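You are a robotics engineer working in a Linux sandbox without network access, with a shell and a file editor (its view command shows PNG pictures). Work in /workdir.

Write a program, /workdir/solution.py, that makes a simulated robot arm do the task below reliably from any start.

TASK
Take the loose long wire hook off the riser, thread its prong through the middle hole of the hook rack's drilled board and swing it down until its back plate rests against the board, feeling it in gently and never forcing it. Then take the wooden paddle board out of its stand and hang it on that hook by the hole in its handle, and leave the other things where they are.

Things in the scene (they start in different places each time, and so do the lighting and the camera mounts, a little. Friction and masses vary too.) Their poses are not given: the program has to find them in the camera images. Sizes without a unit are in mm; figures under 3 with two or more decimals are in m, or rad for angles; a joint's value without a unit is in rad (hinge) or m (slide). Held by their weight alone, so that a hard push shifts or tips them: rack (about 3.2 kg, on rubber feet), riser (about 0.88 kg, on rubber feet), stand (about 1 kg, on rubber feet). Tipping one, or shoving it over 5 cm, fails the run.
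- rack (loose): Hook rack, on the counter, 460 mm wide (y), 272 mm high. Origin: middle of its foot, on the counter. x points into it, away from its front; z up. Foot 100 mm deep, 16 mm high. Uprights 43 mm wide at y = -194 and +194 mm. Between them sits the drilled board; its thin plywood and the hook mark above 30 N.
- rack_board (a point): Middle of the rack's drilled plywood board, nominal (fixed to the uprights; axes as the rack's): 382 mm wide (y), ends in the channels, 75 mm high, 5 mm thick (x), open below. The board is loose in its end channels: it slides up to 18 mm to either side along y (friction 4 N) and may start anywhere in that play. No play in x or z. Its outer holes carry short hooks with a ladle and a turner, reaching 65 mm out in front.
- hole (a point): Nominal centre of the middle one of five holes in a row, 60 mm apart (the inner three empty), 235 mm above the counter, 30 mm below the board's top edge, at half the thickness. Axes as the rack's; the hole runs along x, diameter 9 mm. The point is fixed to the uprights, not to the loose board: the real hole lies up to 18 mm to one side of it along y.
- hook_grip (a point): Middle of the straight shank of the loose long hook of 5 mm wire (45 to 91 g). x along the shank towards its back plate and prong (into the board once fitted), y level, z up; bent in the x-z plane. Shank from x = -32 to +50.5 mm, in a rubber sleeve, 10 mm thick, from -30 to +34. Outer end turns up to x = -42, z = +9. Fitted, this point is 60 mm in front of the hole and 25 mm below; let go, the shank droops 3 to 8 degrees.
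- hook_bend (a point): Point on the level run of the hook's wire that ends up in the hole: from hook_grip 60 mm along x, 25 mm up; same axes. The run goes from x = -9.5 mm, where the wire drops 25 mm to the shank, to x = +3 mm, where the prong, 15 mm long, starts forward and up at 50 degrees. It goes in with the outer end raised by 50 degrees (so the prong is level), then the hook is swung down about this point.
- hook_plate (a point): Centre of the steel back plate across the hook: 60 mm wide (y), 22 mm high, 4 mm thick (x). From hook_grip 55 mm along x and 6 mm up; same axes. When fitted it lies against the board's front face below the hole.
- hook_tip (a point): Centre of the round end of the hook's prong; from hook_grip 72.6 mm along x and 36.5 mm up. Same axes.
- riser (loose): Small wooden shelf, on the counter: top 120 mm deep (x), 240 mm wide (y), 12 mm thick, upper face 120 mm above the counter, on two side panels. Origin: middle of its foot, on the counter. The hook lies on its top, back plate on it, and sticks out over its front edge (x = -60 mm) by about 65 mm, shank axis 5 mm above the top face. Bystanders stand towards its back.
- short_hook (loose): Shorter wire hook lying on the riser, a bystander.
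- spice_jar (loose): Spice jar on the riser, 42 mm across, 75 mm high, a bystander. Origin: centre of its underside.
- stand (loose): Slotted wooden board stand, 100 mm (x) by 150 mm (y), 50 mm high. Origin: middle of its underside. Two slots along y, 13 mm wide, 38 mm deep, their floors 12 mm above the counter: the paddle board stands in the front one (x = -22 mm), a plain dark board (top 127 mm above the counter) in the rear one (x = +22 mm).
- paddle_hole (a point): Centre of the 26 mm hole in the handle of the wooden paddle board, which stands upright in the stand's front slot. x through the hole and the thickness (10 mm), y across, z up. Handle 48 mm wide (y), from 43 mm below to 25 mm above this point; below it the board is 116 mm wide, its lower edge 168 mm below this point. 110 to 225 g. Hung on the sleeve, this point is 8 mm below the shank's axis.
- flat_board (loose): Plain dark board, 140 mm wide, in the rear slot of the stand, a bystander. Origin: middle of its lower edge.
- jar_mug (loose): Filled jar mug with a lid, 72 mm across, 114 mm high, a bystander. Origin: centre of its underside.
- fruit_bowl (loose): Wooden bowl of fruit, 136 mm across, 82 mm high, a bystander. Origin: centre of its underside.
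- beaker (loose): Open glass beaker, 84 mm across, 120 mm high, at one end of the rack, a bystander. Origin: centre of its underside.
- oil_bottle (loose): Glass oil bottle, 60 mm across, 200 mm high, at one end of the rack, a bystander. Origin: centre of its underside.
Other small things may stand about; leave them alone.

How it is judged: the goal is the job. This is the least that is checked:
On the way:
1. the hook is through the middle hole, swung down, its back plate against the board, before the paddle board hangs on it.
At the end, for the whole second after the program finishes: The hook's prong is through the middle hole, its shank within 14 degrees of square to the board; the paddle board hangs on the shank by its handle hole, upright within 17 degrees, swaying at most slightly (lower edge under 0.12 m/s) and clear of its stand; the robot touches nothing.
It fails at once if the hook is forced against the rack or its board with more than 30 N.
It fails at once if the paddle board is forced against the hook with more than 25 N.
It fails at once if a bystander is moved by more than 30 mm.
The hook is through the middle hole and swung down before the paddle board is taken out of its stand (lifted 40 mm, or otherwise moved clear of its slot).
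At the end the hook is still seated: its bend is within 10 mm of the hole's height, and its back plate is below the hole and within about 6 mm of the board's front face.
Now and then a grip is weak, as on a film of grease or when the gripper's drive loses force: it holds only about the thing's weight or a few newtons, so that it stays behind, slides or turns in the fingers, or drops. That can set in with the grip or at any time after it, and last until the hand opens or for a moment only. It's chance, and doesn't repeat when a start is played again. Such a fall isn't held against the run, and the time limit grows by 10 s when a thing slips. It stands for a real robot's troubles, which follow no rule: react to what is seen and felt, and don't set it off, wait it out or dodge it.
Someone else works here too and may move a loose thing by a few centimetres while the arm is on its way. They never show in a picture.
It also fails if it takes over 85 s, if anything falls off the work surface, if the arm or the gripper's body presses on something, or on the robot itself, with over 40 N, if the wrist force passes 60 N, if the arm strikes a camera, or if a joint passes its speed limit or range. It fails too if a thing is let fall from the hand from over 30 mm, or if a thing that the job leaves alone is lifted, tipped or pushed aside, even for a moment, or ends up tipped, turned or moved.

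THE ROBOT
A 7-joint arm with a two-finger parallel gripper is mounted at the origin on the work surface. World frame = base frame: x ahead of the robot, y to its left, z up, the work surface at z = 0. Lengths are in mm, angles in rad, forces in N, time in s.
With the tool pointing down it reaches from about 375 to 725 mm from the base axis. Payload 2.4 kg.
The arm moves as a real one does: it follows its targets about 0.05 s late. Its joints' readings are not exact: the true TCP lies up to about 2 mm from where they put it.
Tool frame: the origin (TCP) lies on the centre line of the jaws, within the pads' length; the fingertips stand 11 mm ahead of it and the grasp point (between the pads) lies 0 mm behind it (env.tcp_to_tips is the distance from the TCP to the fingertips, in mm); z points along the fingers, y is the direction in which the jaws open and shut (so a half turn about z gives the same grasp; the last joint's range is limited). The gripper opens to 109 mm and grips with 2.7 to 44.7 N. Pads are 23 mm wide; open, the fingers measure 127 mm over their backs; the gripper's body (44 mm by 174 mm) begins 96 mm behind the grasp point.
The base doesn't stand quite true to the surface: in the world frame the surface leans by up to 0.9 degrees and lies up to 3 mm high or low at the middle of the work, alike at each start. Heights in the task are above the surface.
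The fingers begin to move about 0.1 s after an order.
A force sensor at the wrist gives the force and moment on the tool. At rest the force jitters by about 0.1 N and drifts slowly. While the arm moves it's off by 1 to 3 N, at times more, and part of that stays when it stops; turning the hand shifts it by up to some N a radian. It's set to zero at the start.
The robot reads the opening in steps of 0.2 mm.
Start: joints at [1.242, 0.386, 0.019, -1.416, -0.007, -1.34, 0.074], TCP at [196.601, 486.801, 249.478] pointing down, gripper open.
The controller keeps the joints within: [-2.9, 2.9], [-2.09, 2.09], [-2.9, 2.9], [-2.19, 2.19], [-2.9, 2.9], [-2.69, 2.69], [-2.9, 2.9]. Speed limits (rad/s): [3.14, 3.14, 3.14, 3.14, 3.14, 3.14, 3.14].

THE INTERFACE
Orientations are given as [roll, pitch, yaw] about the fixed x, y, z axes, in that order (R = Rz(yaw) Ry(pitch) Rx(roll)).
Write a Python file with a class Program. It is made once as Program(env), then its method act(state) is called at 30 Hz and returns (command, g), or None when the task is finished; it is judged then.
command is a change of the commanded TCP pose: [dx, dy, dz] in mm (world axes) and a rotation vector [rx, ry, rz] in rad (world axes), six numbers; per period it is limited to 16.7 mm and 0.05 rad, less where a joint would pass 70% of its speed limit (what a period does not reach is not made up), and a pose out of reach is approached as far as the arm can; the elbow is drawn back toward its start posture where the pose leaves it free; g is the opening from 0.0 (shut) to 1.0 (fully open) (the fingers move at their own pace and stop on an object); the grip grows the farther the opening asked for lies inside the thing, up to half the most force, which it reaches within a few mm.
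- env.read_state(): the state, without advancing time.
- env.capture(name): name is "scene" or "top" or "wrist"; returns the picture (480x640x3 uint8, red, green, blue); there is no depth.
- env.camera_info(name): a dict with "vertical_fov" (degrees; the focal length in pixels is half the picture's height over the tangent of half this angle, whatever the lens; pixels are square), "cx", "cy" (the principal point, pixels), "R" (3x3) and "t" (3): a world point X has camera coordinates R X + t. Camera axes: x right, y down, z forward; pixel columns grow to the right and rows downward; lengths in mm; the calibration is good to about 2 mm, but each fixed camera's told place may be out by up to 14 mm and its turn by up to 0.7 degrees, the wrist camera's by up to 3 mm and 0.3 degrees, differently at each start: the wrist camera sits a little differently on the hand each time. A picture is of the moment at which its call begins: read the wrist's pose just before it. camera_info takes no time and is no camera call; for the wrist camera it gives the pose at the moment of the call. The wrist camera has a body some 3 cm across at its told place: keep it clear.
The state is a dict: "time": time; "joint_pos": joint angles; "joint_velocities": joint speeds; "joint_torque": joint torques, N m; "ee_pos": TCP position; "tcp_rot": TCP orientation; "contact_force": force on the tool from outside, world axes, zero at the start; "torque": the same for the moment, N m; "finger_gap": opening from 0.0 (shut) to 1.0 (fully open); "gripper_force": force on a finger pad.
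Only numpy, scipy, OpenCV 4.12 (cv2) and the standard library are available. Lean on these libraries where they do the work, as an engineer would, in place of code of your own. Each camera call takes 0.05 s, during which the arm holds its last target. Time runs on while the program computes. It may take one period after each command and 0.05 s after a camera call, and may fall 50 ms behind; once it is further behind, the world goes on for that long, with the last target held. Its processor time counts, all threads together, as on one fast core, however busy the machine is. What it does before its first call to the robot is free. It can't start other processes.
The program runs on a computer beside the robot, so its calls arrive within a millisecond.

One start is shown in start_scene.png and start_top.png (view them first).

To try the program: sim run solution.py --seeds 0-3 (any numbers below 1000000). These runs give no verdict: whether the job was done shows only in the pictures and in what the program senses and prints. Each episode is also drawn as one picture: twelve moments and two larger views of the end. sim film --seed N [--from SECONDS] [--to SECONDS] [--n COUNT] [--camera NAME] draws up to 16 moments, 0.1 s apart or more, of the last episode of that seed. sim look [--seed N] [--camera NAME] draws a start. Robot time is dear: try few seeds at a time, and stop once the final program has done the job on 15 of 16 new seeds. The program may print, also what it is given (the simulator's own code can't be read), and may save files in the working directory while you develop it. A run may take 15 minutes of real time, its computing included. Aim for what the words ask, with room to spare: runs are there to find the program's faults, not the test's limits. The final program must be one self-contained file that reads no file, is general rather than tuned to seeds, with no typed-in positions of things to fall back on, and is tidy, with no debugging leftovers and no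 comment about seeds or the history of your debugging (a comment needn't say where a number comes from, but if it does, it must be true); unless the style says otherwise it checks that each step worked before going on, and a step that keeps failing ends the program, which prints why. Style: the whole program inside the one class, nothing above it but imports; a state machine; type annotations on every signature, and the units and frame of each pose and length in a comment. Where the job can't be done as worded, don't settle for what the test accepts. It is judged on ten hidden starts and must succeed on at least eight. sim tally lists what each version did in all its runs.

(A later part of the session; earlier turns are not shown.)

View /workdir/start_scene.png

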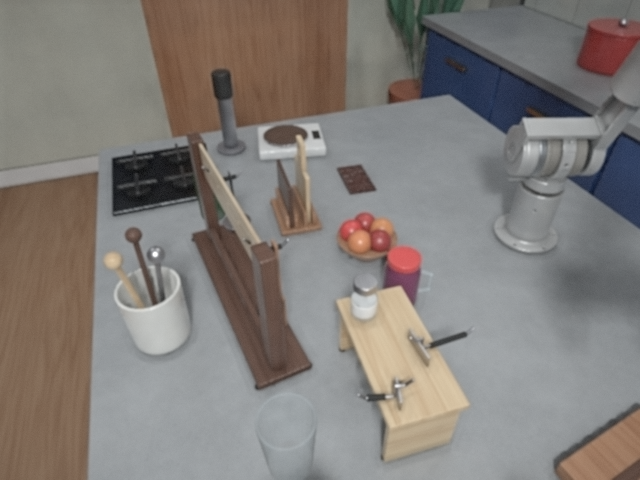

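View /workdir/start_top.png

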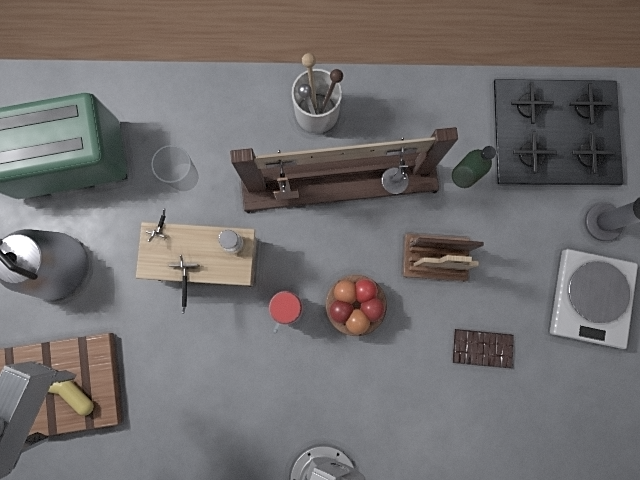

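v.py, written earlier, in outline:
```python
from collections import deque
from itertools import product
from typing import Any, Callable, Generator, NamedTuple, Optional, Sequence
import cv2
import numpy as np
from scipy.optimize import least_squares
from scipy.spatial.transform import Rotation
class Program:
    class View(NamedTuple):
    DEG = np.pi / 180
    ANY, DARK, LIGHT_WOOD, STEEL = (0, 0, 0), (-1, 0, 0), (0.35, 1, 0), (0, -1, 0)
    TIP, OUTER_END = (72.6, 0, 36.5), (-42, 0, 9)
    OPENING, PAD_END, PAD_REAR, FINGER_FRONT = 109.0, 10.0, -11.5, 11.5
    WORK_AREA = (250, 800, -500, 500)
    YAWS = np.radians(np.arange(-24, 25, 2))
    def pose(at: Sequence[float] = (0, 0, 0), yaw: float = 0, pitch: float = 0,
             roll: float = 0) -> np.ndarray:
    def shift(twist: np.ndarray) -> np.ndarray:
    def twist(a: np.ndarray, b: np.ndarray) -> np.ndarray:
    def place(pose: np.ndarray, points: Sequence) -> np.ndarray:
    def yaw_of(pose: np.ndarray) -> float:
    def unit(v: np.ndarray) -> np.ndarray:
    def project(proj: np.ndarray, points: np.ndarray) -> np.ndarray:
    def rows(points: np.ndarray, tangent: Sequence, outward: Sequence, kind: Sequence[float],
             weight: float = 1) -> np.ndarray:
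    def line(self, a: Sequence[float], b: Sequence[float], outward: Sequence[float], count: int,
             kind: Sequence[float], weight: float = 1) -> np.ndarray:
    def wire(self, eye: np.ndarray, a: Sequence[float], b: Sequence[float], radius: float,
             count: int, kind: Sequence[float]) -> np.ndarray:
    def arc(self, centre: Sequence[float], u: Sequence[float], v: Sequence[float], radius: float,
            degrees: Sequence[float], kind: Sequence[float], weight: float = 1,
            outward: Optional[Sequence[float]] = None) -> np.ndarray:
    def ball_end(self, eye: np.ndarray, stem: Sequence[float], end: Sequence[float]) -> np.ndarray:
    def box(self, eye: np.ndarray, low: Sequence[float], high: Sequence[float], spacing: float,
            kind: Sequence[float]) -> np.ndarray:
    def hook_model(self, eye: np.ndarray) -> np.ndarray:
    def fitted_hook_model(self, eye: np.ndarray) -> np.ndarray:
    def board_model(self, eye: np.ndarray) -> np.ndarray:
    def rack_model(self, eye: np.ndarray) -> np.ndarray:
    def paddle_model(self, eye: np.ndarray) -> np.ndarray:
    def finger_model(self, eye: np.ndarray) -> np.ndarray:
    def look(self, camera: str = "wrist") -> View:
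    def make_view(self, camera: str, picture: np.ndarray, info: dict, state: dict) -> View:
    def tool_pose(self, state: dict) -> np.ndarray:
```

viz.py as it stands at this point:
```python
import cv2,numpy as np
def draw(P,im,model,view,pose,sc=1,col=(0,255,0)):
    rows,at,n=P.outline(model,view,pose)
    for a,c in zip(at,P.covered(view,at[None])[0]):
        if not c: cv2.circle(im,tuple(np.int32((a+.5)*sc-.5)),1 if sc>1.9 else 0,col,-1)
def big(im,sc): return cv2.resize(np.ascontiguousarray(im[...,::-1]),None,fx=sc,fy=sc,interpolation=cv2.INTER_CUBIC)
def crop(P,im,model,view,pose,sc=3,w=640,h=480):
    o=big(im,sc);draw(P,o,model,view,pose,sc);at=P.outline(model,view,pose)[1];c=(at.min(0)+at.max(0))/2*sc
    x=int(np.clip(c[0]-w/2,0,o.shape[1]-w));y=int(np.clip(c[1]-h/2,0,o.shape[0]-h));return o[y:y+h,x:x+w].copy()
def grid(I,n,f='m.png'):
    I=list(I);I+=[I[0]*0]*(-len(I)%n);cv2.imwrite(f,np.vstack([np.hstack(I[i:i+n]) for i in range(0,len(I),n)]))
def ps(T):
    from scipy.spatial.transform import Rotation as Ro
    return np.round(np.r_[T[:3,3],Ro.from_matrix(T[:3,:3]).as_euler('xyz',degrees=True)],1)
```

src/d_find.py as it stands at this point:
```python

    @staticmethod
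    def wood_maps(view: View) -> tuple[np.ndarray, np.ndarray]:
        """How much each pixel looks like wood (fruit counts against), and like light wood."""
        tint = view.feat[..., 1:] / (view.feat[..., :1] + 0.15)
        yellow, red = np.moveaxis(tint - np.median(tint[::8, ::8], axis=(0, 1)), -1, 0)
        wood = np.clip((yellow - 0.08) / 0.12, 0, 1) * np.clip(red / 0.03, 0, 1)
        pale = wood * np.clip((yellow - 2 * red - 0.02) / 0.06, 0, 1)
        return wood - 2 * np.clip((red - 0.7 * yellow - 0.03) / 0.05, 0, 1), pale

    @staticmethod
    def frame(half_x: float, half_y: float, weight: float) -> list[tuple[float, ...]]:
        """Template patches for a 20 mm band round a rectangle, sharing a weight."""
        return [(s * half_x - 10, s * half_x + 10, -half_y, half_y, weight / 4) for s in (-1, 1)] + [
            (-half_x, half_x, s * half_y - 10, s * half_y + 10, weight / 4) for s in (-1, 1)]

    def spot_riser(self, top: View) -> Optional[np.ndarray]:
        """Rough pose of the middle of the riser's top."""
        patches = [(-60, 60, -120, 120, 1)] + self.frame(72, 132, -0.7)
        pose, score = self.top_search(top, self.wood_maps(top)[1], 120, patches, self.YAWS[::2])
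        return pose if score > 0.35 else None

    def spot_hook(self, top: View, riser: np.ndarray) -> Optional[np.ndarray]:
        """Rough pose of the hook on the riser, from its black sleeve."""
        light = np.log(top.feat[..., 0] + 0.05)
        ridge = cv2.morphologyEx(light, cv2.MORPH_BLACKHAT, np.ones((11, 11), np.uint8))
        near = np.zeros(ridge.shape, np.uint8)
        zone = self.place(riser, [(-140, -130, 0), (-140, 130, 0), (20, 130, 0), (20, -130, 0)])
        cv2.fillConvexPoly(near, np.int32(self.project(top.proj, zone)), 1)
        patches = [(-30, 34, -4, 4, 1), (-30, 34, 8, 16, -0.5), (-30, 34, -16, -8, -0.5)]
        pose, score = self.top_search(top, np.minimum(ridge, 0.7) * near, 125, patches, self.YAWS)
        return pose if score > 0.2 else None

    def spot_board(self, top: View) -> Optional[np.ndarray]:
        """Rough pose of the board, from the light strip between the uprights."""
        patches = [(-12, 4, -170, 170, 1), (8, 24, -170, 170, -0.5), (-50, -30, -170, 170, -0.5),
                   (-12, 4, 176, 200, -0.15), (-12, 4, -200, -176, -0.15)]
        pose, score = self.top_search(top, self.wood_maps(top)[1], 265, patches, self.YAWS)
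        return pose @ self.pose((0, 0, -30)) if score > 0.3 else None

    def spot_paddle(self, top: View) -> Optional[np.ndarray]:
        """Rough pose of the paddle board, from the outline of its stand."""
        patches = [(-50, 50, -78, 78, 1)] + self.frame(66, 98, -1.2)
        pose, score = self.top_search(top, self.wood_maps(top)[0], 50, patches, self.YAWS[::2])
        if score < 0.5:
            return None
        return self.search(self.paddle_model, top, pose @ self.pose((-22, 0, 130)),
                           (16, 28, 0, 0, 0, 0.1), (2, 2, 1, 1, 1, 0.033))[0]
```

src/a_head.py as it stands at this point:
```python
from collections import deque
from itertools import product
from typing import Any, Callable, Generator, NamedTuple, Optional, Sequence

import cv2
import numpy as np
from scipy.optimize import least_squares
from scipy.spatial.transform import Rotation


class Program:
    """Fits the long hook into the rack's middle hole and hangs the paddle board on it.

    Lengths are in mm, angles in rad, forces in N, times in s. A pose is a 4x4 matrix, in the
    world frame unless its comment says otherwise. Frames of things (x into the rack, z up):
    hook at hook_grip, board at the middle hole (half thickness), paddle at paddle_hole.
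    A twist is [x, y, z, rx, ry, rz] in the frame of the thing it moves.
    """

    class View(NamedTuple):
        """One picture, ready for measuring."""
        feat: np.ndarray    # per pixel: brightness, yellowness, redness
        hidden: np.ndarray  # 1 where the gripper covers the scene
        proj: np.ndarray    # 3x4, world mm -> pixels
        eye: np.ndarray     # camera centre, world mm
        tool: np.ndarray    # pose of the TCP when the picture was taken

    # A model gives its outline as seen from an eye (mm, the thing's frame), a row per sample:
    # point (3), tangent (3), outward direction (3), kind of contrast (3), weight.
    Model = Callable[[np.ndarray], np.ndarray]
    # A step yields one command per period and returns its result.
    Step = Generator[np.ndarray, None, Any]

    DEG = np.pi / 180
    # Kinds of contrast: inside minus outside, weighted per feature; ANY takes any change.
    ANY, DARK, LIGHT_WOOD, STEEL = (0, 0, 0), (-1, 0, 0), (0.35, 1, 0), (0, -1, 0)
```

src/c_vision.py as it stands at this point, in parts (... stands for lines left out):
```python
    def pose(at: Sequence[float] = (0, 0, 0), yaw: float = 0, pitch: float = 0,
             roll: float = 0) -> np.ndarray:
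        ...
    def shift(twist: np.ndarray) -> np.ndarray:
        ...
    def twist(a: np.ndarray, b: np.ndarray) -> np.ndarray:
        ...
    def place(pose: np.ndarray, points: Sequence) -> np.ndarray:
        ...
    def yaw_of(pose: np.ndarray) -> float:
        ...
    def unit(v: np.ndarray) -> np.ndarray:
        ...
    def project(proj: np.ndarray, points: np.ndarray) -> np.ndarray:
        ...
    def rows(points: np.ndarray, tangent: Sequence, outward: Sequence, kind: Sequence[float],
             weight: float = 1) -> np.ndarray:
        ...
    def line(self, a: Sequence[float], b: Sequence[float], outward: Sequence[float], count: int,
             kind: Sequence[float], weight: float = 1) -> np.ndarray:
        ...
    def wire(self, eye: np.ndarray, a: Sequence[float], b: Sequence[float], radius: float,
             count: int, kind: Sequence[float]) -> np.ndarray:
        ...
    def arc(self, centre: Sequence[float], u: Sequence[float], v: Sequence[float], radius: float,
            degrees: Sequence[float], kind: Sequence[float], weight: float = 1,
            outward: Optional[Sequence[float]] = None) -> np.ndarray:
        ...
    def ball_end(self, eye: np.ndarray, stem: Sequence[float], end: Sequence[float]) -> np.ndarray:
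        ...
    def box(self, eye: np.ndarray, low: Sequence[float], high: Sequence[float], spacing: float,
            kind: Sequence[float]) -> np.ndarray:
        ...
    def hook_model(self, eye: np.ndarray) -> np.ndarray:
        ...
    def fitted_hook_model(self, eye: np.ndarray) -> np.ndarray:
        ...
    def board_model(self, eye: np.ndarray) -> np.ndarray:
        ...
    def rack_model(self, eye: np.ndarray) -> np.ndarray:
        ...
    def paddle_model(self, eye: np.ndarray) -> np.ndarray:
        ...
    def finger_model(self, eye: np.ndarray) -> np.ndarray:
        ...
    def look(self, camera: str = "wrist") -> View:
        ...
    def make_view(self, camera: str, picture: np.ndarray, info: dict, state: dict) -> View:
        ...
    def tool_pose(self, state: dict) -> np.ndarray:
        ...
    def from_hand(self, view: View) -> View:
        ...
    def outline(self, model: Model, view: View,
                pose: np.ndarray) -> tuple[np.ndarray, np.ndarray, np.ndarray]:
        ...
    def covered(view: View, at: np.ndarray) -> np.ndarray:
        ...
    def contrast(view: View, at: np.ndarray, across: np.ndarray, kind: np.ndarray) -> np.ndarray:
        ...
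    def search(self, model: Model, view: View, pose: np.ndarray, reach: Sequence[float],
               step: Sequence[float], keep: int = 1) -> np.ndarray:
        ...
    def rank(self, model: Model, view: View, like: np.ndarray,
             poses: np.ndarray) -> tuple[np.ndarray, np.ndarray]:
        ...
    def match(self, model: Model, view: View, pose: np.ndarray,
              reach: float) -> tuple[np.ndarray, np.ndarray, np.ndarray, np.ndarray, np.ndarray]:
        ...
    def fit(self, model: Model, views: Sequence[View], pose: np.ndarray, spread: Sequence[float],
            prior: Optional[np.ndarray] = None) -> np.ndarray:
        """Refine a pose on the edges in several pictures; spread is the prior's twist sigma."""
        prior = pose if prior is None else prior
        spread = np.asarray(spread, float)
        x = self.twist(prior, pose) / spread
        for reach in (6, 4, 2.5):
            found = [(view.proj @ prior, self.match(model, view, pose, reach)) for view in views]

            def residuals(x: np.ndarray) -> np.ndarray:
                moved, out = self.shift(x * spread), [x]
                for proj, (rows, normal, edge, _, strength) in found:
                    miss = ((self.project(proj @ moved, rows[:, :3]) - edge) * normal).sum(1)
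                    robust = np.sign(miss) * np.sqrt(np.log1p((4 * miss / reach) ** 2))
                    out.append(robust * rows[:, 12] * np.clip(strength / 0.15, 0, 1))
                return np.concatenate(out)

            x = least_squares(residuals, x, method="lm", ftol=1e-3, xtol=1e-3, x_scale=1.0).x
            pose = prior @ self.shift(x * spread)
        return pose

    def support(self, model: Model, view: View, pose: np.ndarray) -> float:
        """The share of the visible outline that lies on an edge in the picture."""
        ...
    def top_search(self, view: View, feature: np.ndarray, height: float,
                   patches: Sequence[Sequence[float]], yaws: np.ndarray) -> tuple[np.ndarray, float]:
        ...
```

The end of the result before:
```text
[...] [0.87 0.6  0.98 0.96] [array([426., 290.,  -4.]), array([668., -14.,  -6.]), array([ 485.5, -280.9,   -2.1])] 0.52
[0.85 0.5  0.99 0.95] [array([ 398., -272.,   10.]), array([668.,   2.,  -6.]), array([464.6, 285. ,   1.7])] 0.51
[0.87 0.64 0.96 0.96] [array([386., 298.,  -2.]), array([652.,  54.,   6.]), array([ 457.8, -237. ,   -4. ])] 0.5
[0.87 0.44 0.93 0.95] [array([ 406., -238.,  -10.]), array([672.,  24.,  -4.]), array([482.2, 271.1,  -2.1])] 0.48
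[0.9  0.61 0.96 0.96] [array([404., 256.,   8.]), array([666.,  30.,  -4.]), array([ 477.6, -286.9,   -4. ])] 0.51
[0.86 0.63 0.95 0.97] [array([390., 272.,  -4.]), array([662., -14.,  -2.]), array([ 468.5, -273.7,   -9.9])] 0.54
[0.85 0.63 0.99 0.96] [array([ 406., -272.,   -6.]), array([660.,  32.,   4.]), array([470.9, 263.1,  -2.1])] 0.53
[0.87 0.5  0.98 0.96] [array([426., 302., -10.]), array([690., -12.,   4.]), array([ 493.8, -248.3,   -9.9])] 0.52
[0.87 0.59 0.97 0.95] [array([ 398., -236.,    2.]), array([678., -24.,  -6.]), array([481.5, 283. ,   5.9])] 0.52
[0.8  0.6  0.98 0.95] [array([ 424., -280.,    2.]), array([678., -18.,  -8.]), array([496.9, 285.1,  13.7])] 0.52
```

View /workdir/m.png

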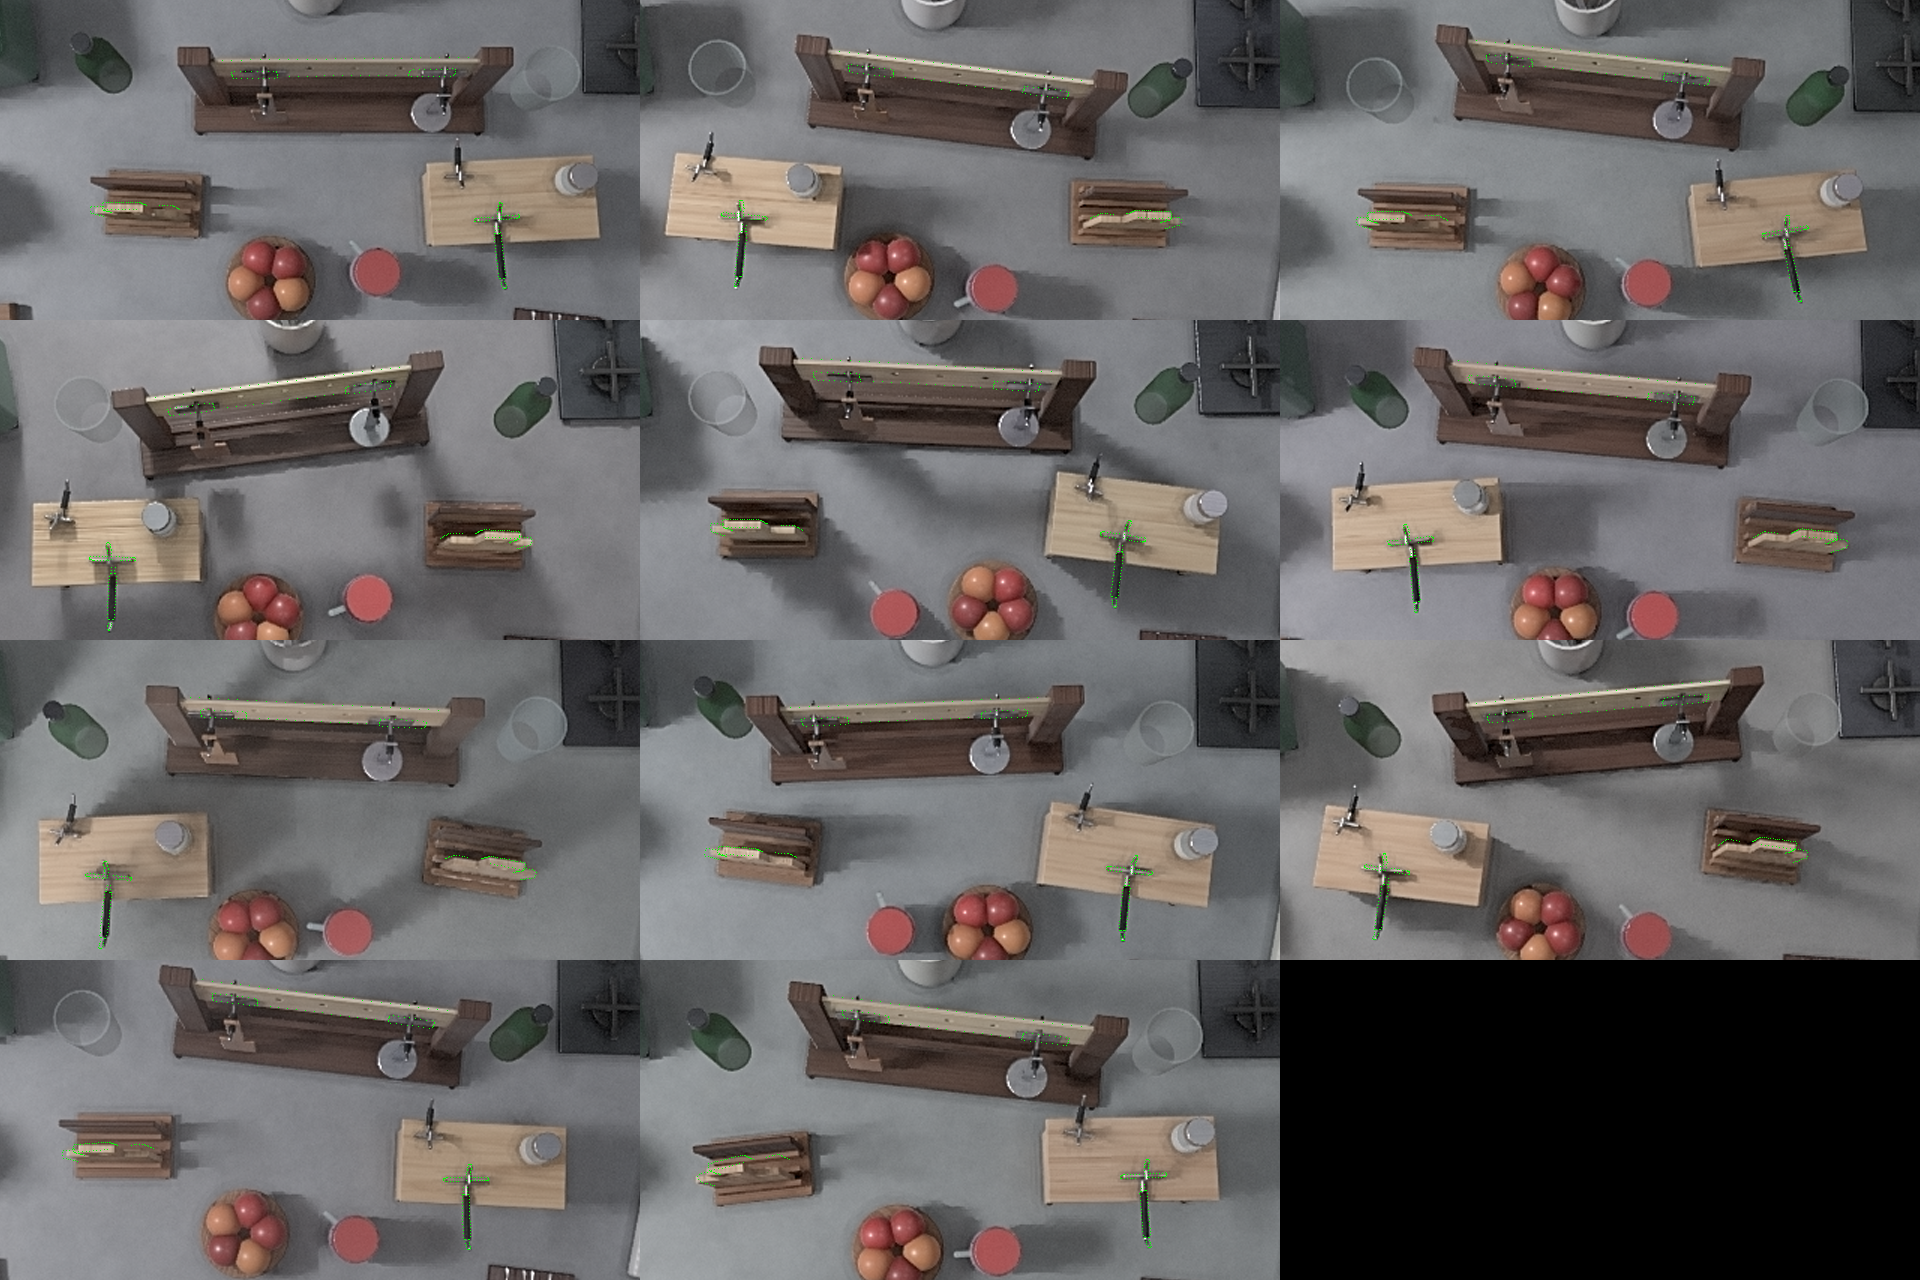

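```bash
cd /workdir; python3 - <<'E'
s=open('src/d_find.py').read()
i=s.index("        if score < 0.5:\n            return None\n        return self.search")
s=s[:i]+"        return pose @ self.pose((-22, 0, 130)) if score > 0.5 else None\n"
open('src/d_find.py','w').write(s)
s=open('src/a_head.py').read().replace("(0.35, 1, 0)","(0.6, 1, -0.8)");open('src/a_head.py','w').write(s)
E
cat src/a_head.py src/b_const.py src/c_vision.py src/d_find.py > v.py
cat > t2.py <<'E'
import pickle,glob,os,cv2,numpy as np,time
from v import Program
from viz import *
P=Program();np.set_printoptions(precision=2,suppress=True,linewidth=170)
p=pickle.load(open('d/p1.pkl','rb'))[1];D=P.DEG
top=P.make_view(*p[0]);r=P.spot_riser(top);h=P.spot_hook(top,r);b=P.spot_board(top);d=P.spot_paddle(top)
v=P.from_hand(P.make_view(*p[2]));f=P.search(P.finger_model,v._replace(hidden=v.hidden*0),np.eye(4),(5,5,4,0,0,0),(1,1,2,1,1,1))[0]
v=v._replace(hidden=v.hidden*0);f=P.fit(P.finger_model,[v],f,(5,5,5,1e-4,1e-4,1e-4),np.eye(4));print('finger',ps(f),P.support(P.finger_model,v,f))
O=[crop(P,p[2][1],P.finger_model,v,f,2.9,1280,480)];O=[O[0][:,:640],O[0][:,640:]]
P.eye_error=-f[:3,3]
V=[P.make_view(*x) for x in p]
R=[]
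for m,m2,x,ii,reach,step,sp in ((P.hook_model,P.hook_model,h,(8,9,10),(45,45,0,0,0,.2),(3,3,1,1,1,.066),(20,20,6,.02,.02,.2)),(P.rack_model,P.board_model,b,(5,6,7),(45,54,0,0,0,.1),(3,3,1,1,1,.025),(20,20,6,.01,.01,.2)),(P.paddle_model,P.paddle_model,d,(3,4),(45,45,0,0,0,.15),(3,3,1,1,1,.05),(20,20,6,.02,.03,.2))):
    t=time.process_time();x=P.search(m,V[ii[0]],x,reach,step)[0];t1=time.process_time();print(ps(x))
    x=P.fit(m2,[V[ii[0]]],x,sp);print(ps(x))
    for i in ii[1:]:print(' single',ps(P.fit(m2,[V[i]],x,sp)))
    t2=time.process_time();x=P.fit(m2,[V[i] for i in ii],x,sp);print(ps(x),[P.support(m2,V[i],x) for i in ii],t1-t,time.process_time()-t2)
    O+=[crop(P,p[i][1],m,V[i],x,2 if m2==P.board_model else 2.2) for i in ii];R.append((m2,ii,x,sp))
grid(O,3)
from scipy.optimize import least_squares
e0=P.eye_error.copy()
for it in range(3):
    V=[P.make_view(*x) for x in p]
    M=[[(V[i],P.match(m,V[i],x,3)) for i in ii] for m,ii,x,sp in R]
    def res(z):
        o=[z[:3]/30]
        for k,(m,ii,x,sp) in enumerate(R):
            X=x@P.shift(z[3+6*k:9+6*k])
            for v,(rows,n,e,_,s) in M[k]: o.append(((P.project(v.proj,P.place(X,rows[:,:3])-v.tool[:3,:3]@z[:3])-e)*n).sum(1)*np.clip(s/.15,0,1)*rows[:,12])
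        return np.concatenate(o)
    q=least_squares(res,np.zeros(21),loss='cauchy',f_scale=.5,x_scale='jac');z=q.x;P.eye_error=P.eye_error+z[:3];R=[(m,ii,x@P.shift(z[3+6*k:9+6*k]),sp) for k,(m,ii,x,sp) in enumerate(R)]
    print(e0,P.eye_error,np.median(abs(q.fun)),[ps(r[2]) for r in R])
E
python3 t2.py
```

View /workdir/m.png

```text
finger [-1.1  1.7 -3.   0.  -0.  -0. ] 1.0
[ 417.9 -277.2  125.     0.     0.     2. ]
[ 417.9 -277.2  125.     0.     0.     2. ]
 single [ 417.9 -277.2  125.     0.    -0.     2. ]
 single [ 417.9 -277.2  125.     0.     0.     2. ]
[ 417.9 -277.2  125.     0.     0.     2. ] [0.756, 0.64, 0.424] 0.01994944799999998 0.01600576599999992
[670.8  -4.9 235.    0.    0.   -6.6]
[670.8  -4.9 235.   -0.   -0.   -6.6]
 single [670.8  -4.9 235.    0.   -0.   -6.6]
 single [670.8  -4.9 235.   -0.   -0.   -6.6]
[670.8  -4.9 235.   -0.   -0.   -6.6] [0.15053763440860216, 0.2967032967032967, 0.05714285714285714] 0.036101018000000096 0.009031624000000127
[474.6 286.  180.    0.    0.    5.1]
[474.6 286.  180.    0.    0.    5.1]
 single [474.6 286.  180.    0.    0.    5.1]
[474.6 286.  180.    0.    0.    5.1] [0.47323943661971846, 0.27377049180327867] 0.009247863999999995 0.007453611999999943
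[ 1.09 -1.74  2.97] [ 2.42 50.04  0.75] 0.387577206358412 [array([ 418.5, -329.2,  125.5,    0.3,   -1.7,    1.3]), array([670.4, -57.3, 233.9,  -0.1,   0.8,  -6.8]), array([475.5, 234.7, 180. ,   0.6,   1.3,   6.2])]
[ 1.09 -1.74  2.97] [ 4.59 82.34  2.11] 0.38365531104426787 [array([ 420.7, -361.8,  126. ,   -0.3,   -1.7,    1.1]), array([672.4, -89.4, 234.6,   0.3,   0.9,  -6.8]), array([478.1, 202.5, 179.2,   0.7,   1.4,   6.2])]
[ 1.09 -1.74  2.97] [ 5.13 82.41  1.86] 0.45167110933252586 [array([ 421.3, -361.7,  125.6,   -0. ,   -2.2,    1. ]), array([672.9, -89.4, 234.7,   0.3,   1. ,  -6.8]), array([478.5, 202.5, 179.5,   0.7,   1.4,   6.2])]
```

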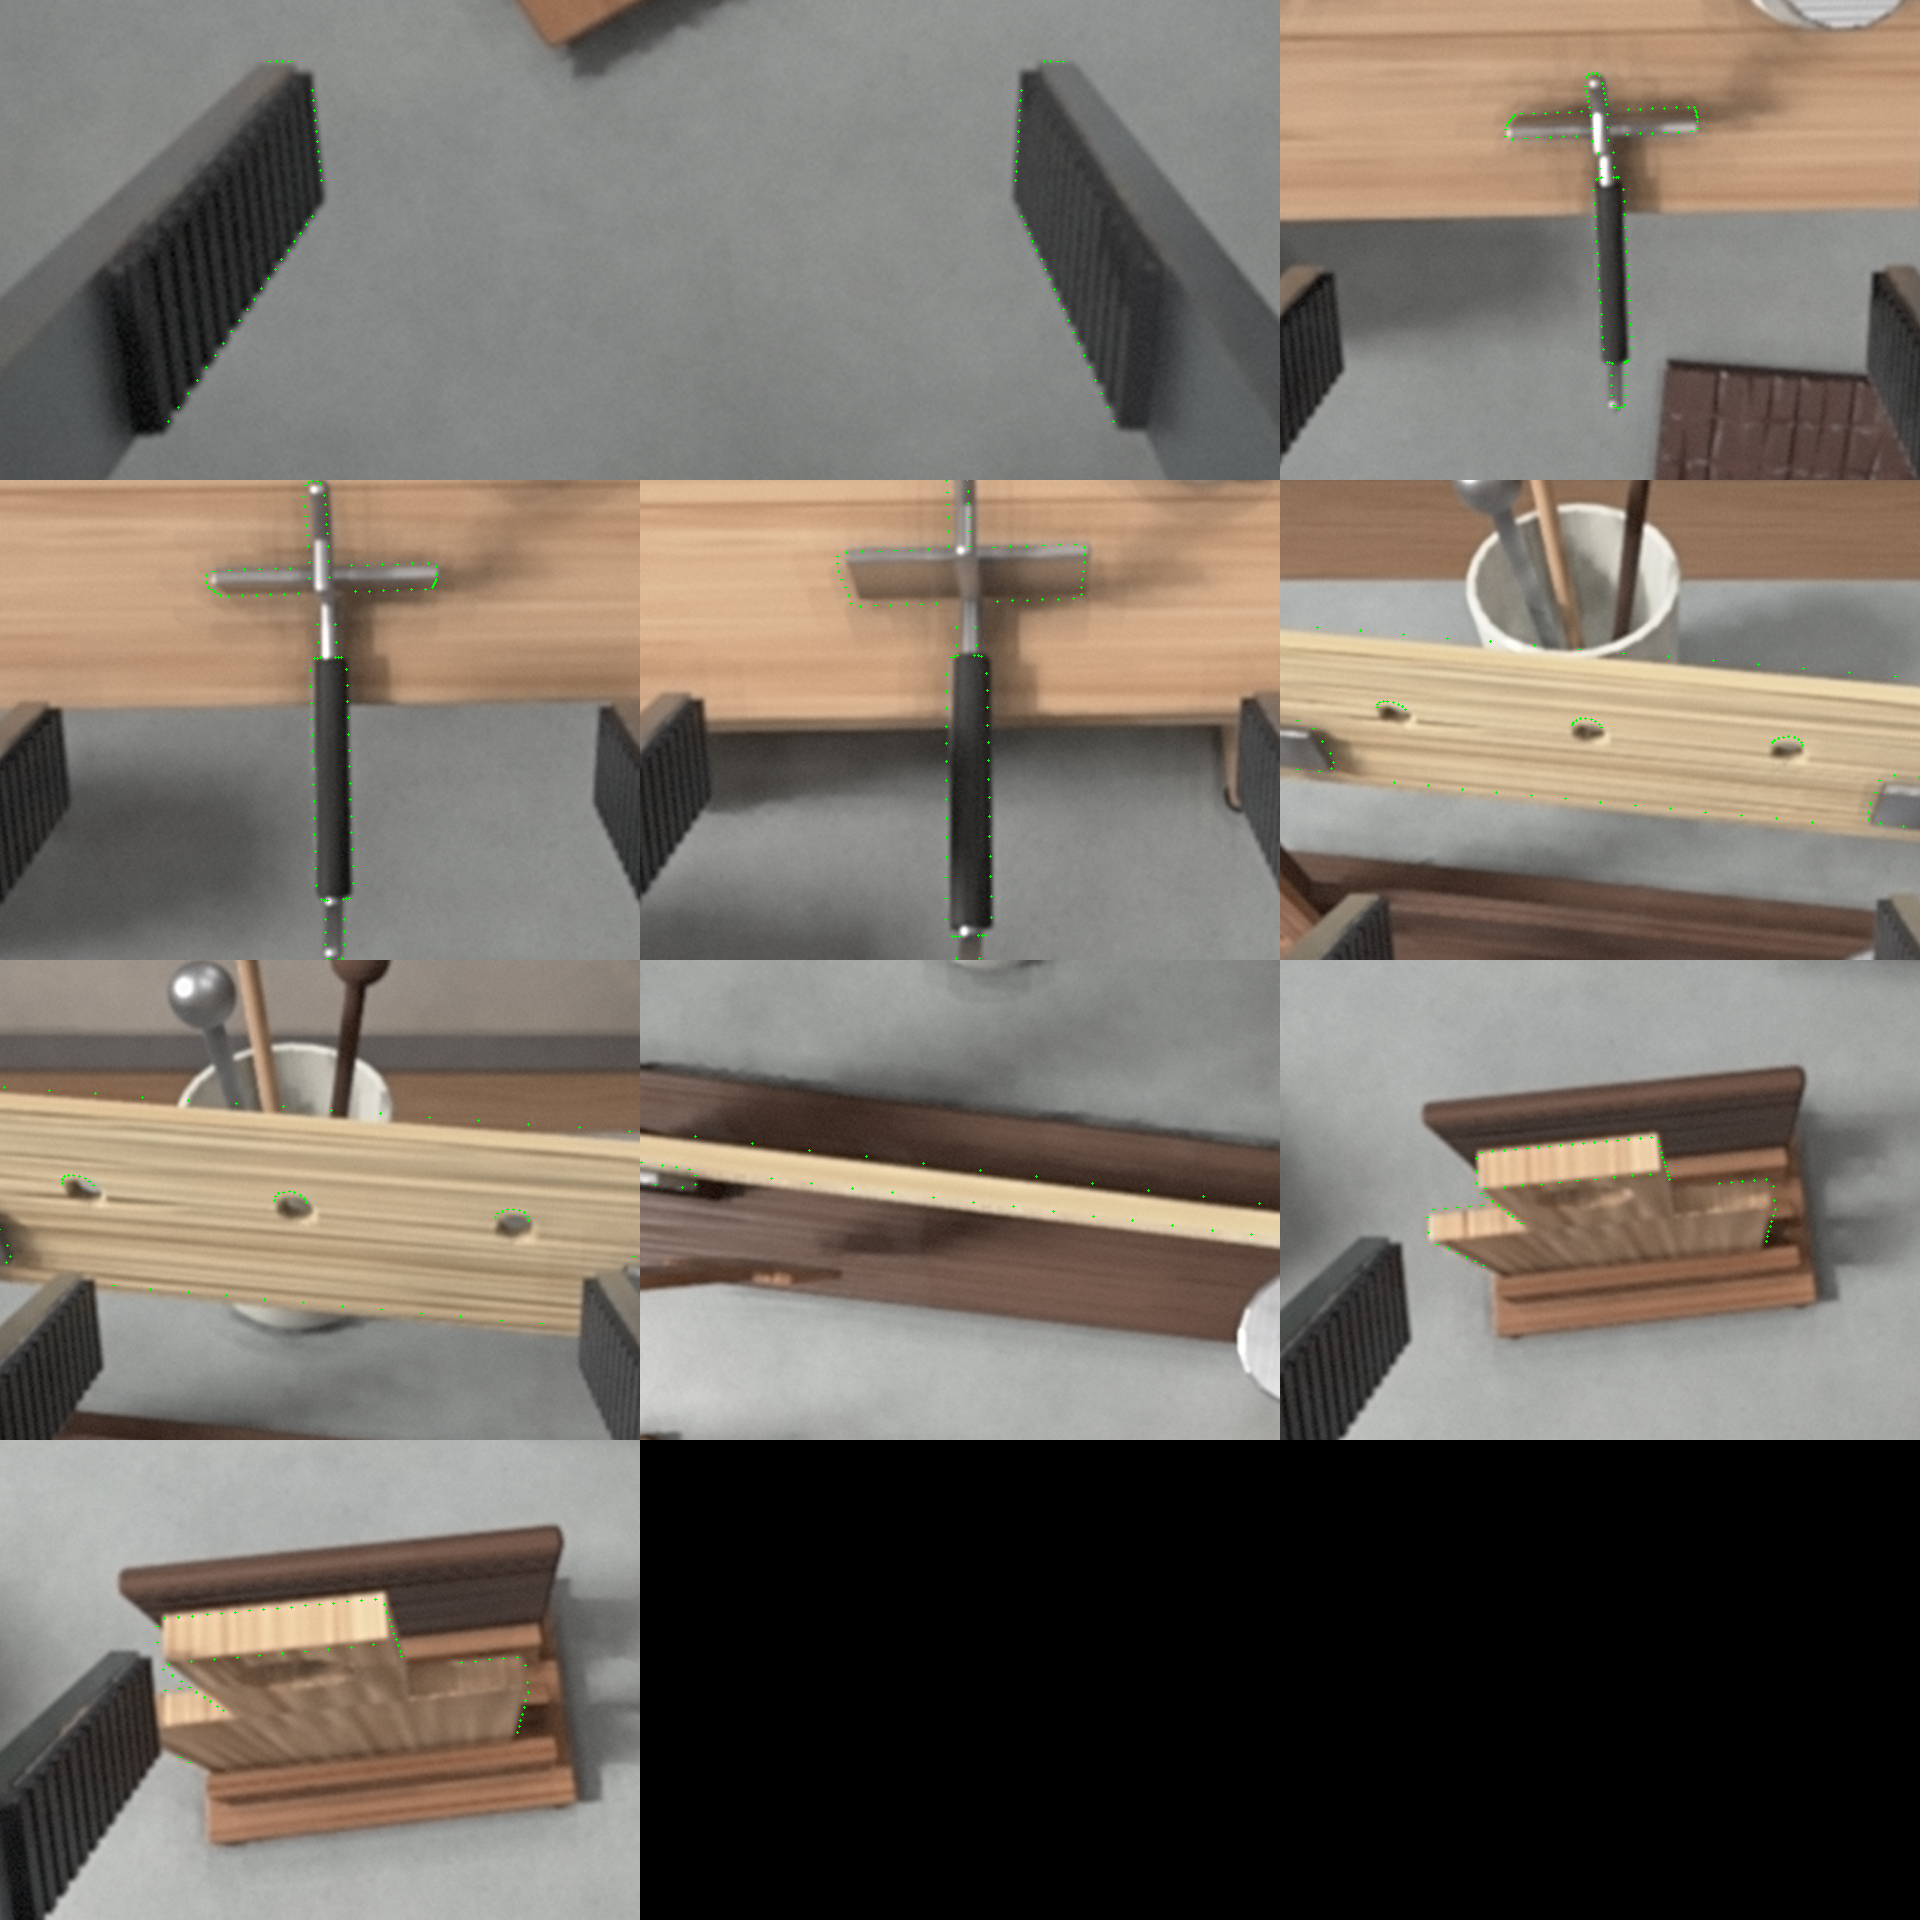

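```bash
cd /workdir; python3 - <<'E'
s=open('src/c_vision.py').read()
s=s.replace("""            def residuals(x: np.ndarray) -> np.ndarray:
                moved, out = self.shift(x * spread), [x]""","""            def residuals(dx: np.ndarray) -> np.ndarray:
                moved, out = self.shift((x + dx) * spread), [x + dx]""")
s=s.replace("""x = least_squares(residuals, x, method="lm", ftol=1e-3, xtol=1e-3, x_scale=1.0).x""","""x = x + least_squares(residuals, np.zeros(6), method="lm", ftol=1e-3, x_scale=1.0).x""")
open('src/c_vision.py','w').write(s)
E
cat src/a_head.py src/b_const.py src/c_vision.py src/d_find.py > v.py; sed -i 's|o=\[z\[:3\]/30\]|o=[z[:3]/[30,.01,30]]|' t2.py; python3 t2.py
```

View /workdir/m.png

```text
finger [-1.1  1.7 -3.   0.  -0.  -0. ] 1.0
[ 417.9 -277.2  125.     0.     0.     2. ]
[ 416.4 -276.3  121.5    1.    -0.5    1.3]
 single [ 418.  -277.1  121.2    0.1   -2.6    0.7]
 single [ 420.4 -277.6  118.7    0.4   -0.3    1.2]
[ 418.  -277.4  121.5   -0.    -0.6    1. ] [0.692, 0.896, 0.624] 0.020358356999999883 0.023731589000000053
[670.8  -4.9 235.    0.    0.   -6.6]
[670.3  -5.2 232.7   0.4   0.1  -6.5]
 single [671.3  -5.8 232.6   1.   -0.9  -6. ]
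 single [669.1  -5.1 235.3   0.4   0.9  -6.8]
[669.4  -5.5 234.    0.    0.3  -6.8] [0.978494623655914, 0.8791208791208791, 0.9428571428571428] 0.052585302 0.014971585000000065
[474.6 286.  180.    0.    0.    5.1]
[475.9 287.1 175.5   0.6   1.4   6.2]
 single [476.2 286.2 177.2   0.7   1.2   6.2]
[475.8 286.5 176.9   0.7   1.4   6.4] [0.7464788732394366, 0.7096774193548391] 0.012039515000000112 0.011349073999999959
[ 1.09 -1.74  2.97] [ 7.32 -1.74  3.3 ] 0.4284574753275819 [array([ 423.9, -277.4,  122.3,   -0.9,    0.2,    0.9]), array([675.2,  -5.3, 236.6,   0.2,   0.8,  -6.8]), array([481.2, 286.5, 180.2,   0.7,   1.4,   6.4])]
[ 1.09 -1.74  2.97] [ 8.22 -1.74  3.55] 0.4197735605075707 [array([ 424.8, -277.4,  122.4,   -0.8,    0.1,    0.9]), array([676.1,  -5.2, 237. ,   0.2,   0.8,  -6.8]), array([482.1, 286.5, 180.4,   0.7,   1.3,   6.3])]
[ 1.09 -1.74  2.97] [ 7.78 -1.74  3.33] 0.42632084378030655 [array([ 424.3, -277.4,  122.4,   -0.9,    0.1,    0.9]), array([675.7,  -5.2, 236.7,   0.2,   0.9,  -6.8]), array([481.6, 286.5, 180.4,   0.7,   1.3,   6.3])]
```

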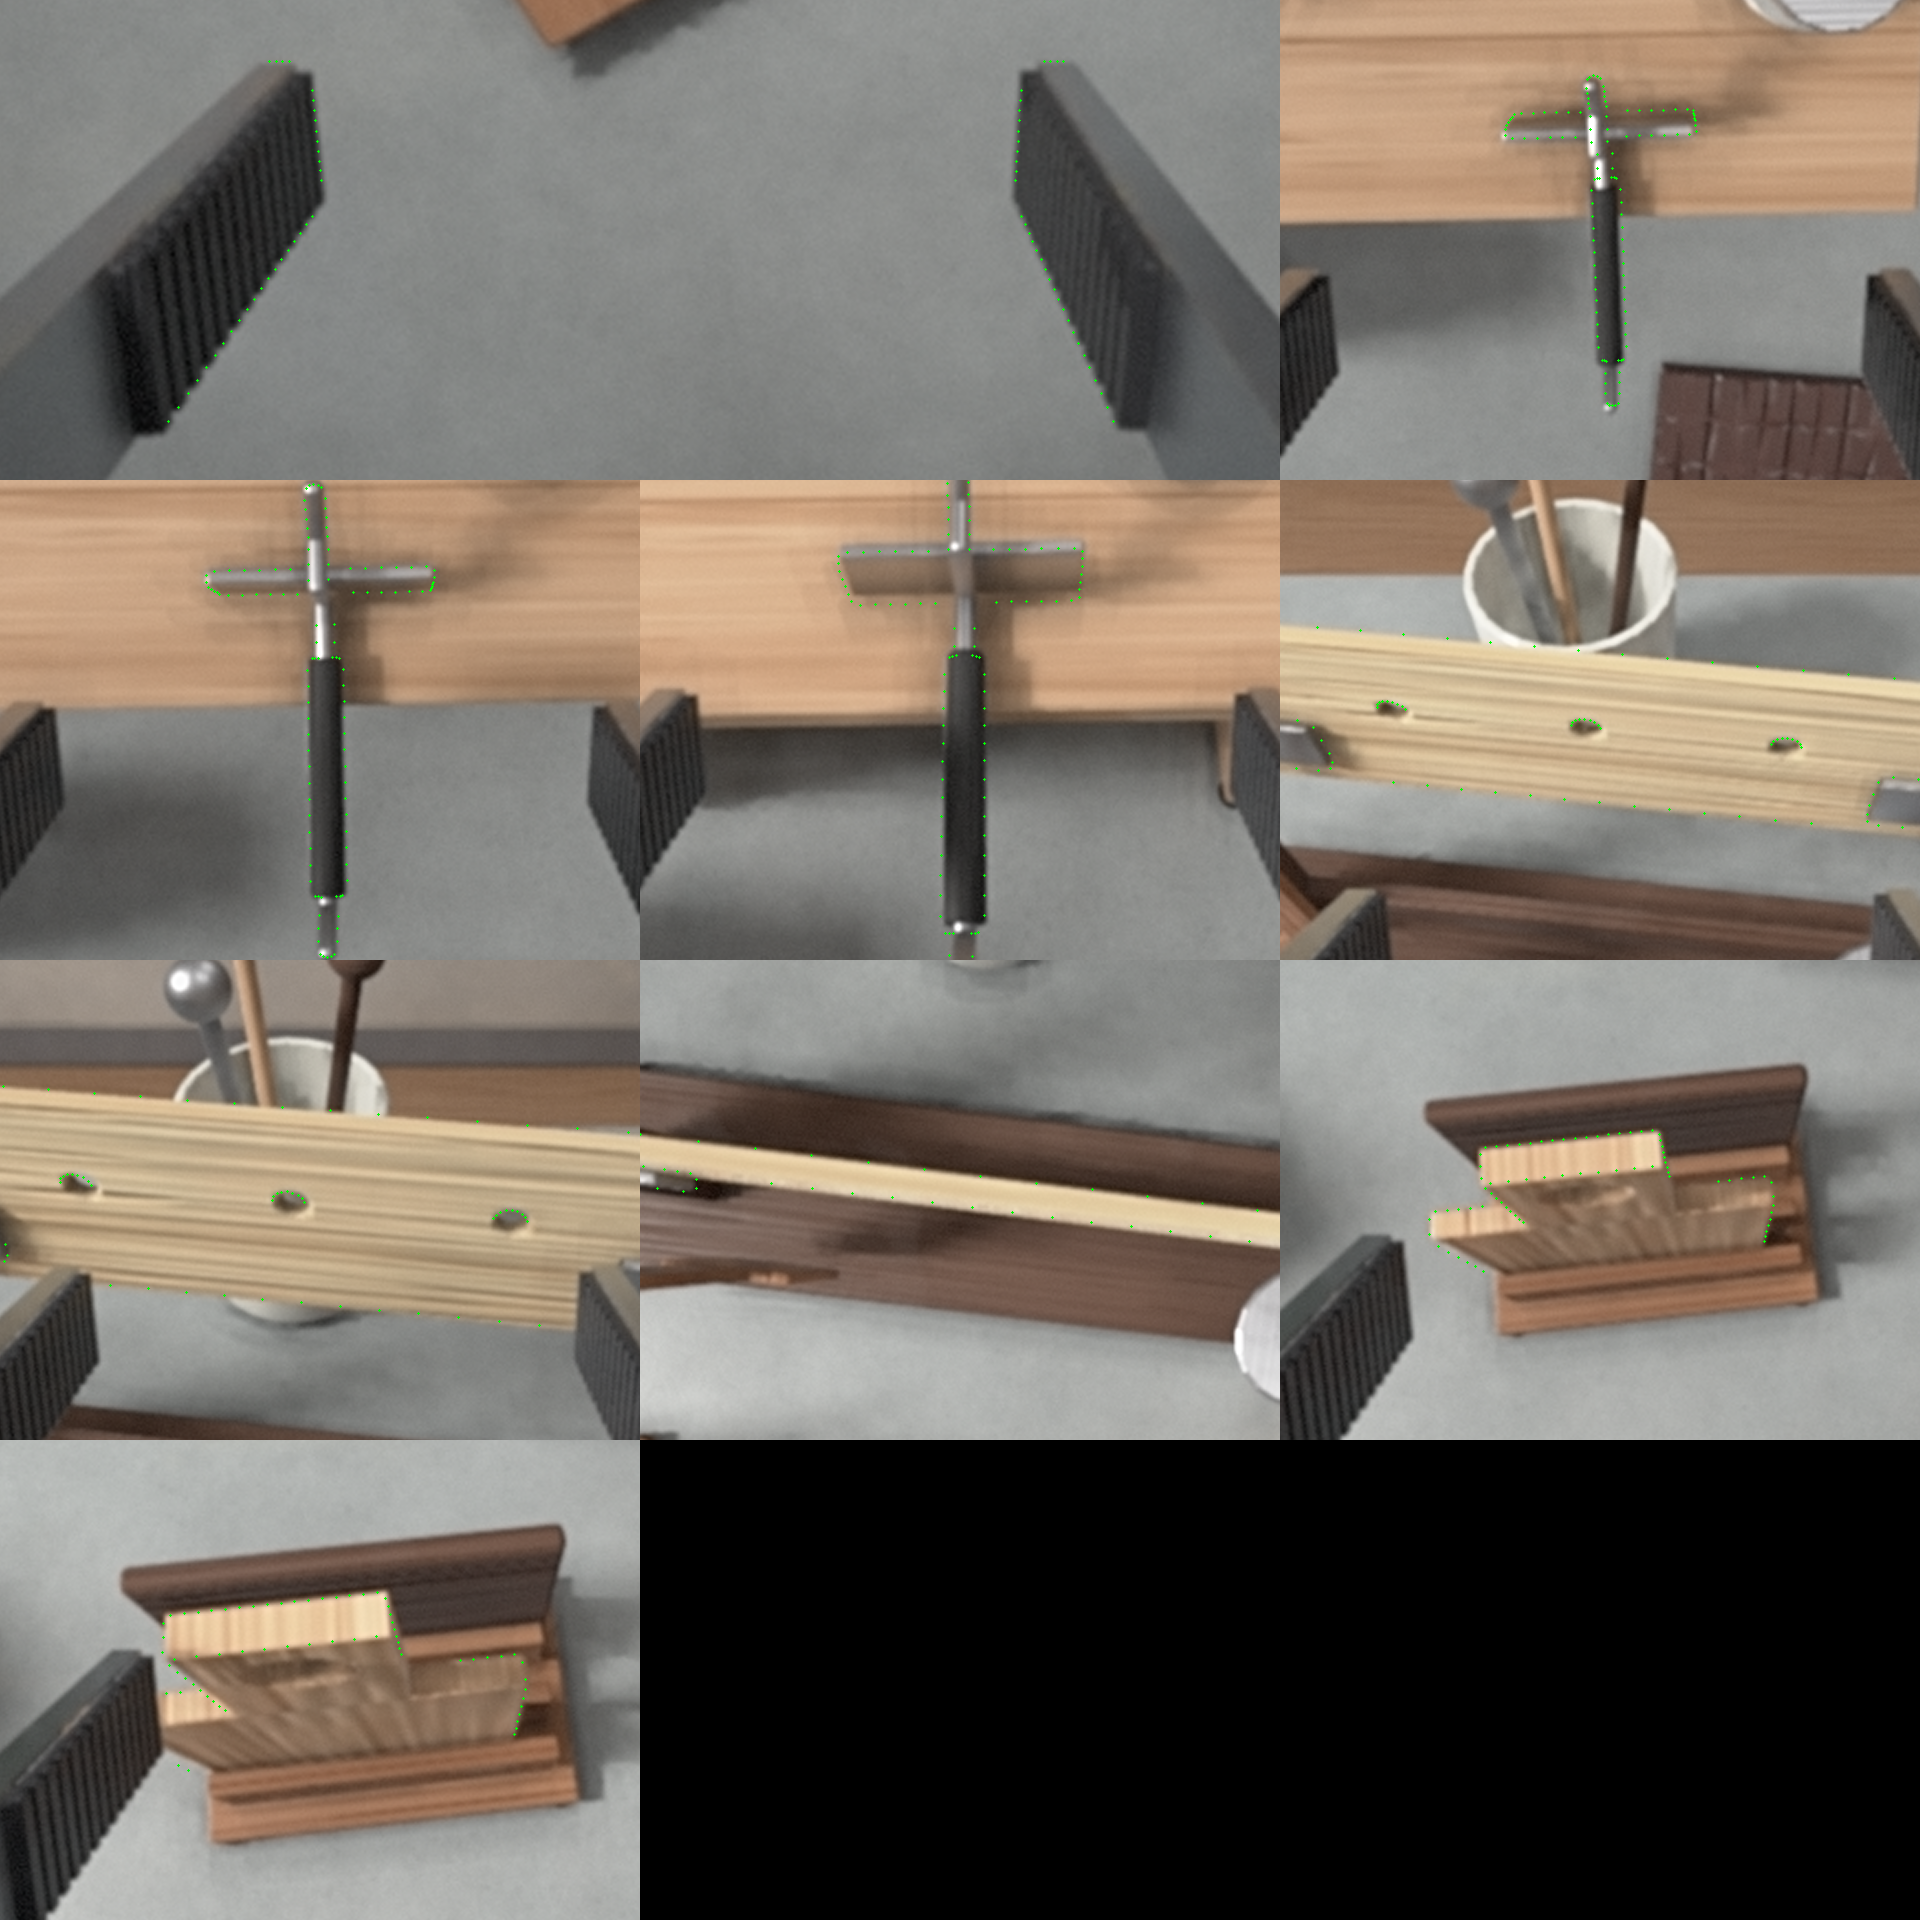

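```bash
cd /workdir; cat > k5.py <<'E'
import numpy as np
W=np.vstack([np.linspace(a,b,60) for a,b in (((50.5,0),(50.5,25)),((50.5,25),(63,25)),((63,25),(72.6,36.5)))])-(63,25)
PL=np.array([(57,-5),(57,17)])-(63,25)
def d(P):
    dx=np.maximum(abs(P[...,0])-2.5,0);dz=np.maximum(4.5-abs(P[...,1]),0);return np.hypot(dx,dz)
g=np.stack(np.meshgrid(np.arange(-6,8,.1),np.arange(-3,3,.1)),-1).reshape(-1,2)
for ph in range(50,-10,-5):
    a=np.radians(ph);R=np.array([[np.cos(a),np.sin(a)],[-np.sin(a),np.cos(a)]])
    c=np.minimum(d(W@R.T+g[:,None]).min(1)-2.5,(-2.5-(PL@R.T+g[:,None])[...,0]).min(1))
    out=[]
    for x in (-4,-3,-2,-1,0,1,2,3):
        m=abs(g[:,0]-x)<.01;k=c[m].argmax();out.append(f'{x}:z{g[m][k,1]:+.1f} c{c[m][k]:+.1f}')
    print(ph,' | '.join(out))
E
python3 k5.py
```

```text
50 -4:z-0.3 c+1.7 | -3:z-0.7 c+1.2 | -2:z-1.2 c+0.8 | -1:z-1.7 c+0.3 | 0:z-2.1 c-0.2 | 1:z-2.6 c-0.6 | 2:z-3.0 c-1.1 | 3:z-3.0 c-1.9
45 -4:z-0.4 c+1.7 | -3:z-0.6 c+1.4 | -2:z-1.0 c+1.0 | -1:z-1.4 c+0.6 | 0:z-1.8 c+0.2 | 1:z-2.2 c-0.2 | 2:z-2.6 c-0.7 | 3:z-3.0 c-1.1
40 -4:z-0.7 c+1.5 | -3:z-0.5 c+1.5 | -2:z-0.8 c+1.2 | -1:z-1.1 c+0.8 | 0:z-1.5 c+0.5 | 1:z-1.9 c+0.1 | 2:z-2.2 c-0.3 | 3:z-2.6 c-0.6
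35 -4:z-1.1 c+1.2 | -3:z-0.8 c+1.2 | -2:z-0.7 c+1.3 | -1:z-0.9 c+1.1 | 0:z-1.2 c+0.7 | 1:z-1.5 c+0.4 | 2:z-1.9 c+0.1 | 3:z-2.2 c-0.2
30 -4:z-1.5 c+0.8 | -3:z-1.1 c+0.9 | -2:z-0.9 c+1.0 | -1:z-0.8 c+1.2 | 0:z-1.0 c+1.0 | 1:z-1.3 c+0.7 | 2:z-1.5 c+0.4 | 3:z-1.8 c+0.2
25 -4:z-1.9 c+0.5 | -3:z-1.5 c+0.5 | -2:z-1.2 c+0.7 | -1:z-1.0 c+1.0 | 0:z-0.8 c+1.2 | 1:z-1.0 c+1.0 | 2:z-1.2 c+0.8 | 3:z-1.5 c+0.5
20 -4:z-2.3 c+0.1 | -3:z-1.8 c+0.2 | -2:z-1.5 c+0.4 | -1:z-1.3 c+0.7 | 0:z-1.0 c+1.0 | 1:z-0.8 c+1.2 | 2:z-0.9 c+1.0 | 3:z-1.1 c+0.9
15 -4:z-2.8 c-0.3 | -3:z-2.2 c-0.2 | -2:z-1.9 c+0.1 | -1:z-1.6 c+0.4 | 0:z-1.2 c+0.7 | 1:z-0.9 c+1.1 | 2:z-0.7 c+1.3 | 3:z-0.8 c+1.2
10 -4:z-3.0 c-1.0 | -3:z-2.6 c-0.6 | -2:z-2.2 c-0.3 | -1:z-1.9 c+0.1 | 0:z-1.5 c+0.5 | 1:z-1.1 c+0.8 | 2:z-0.8 c+1.2 | 3:z-0.5 c+1.5
5 -4:z-3.0 c-1.8 | -3:z-3.0 c-1.1 | -2:z-2.6 c-0.7 | -1:z-2.2 c-0.3 | 0:z-1.8 c+0.2 | 1:z-1.4 c+0.6 | 2:z-1.0 c+1.0 | 3:z-0.8 c+1.2
0 -4:z-3.0 c-2.5 | -3:z-3.0 c-1.9 | -2:z-3.0 c-1.1 | -1:z-2.6 c-0.6 | 0:z-2.1 c-0.2 | 1:z-1.7 c+0.3 | 2:z-1.2 c+0.8 | 3:z-1.4 c+0.5
-5 -4:z-3.0 c-2.5 | -3:z-3.0 c-2.5 | -2:z-3.0 c-1.9 | -1:z-3.0 c-1.1 | 0:z-2.4 c-0.6 | 1:z-1.8 c-0.1 | 2:z-2.7 c-1.1 | 3:z-3.0 c-2.1
```

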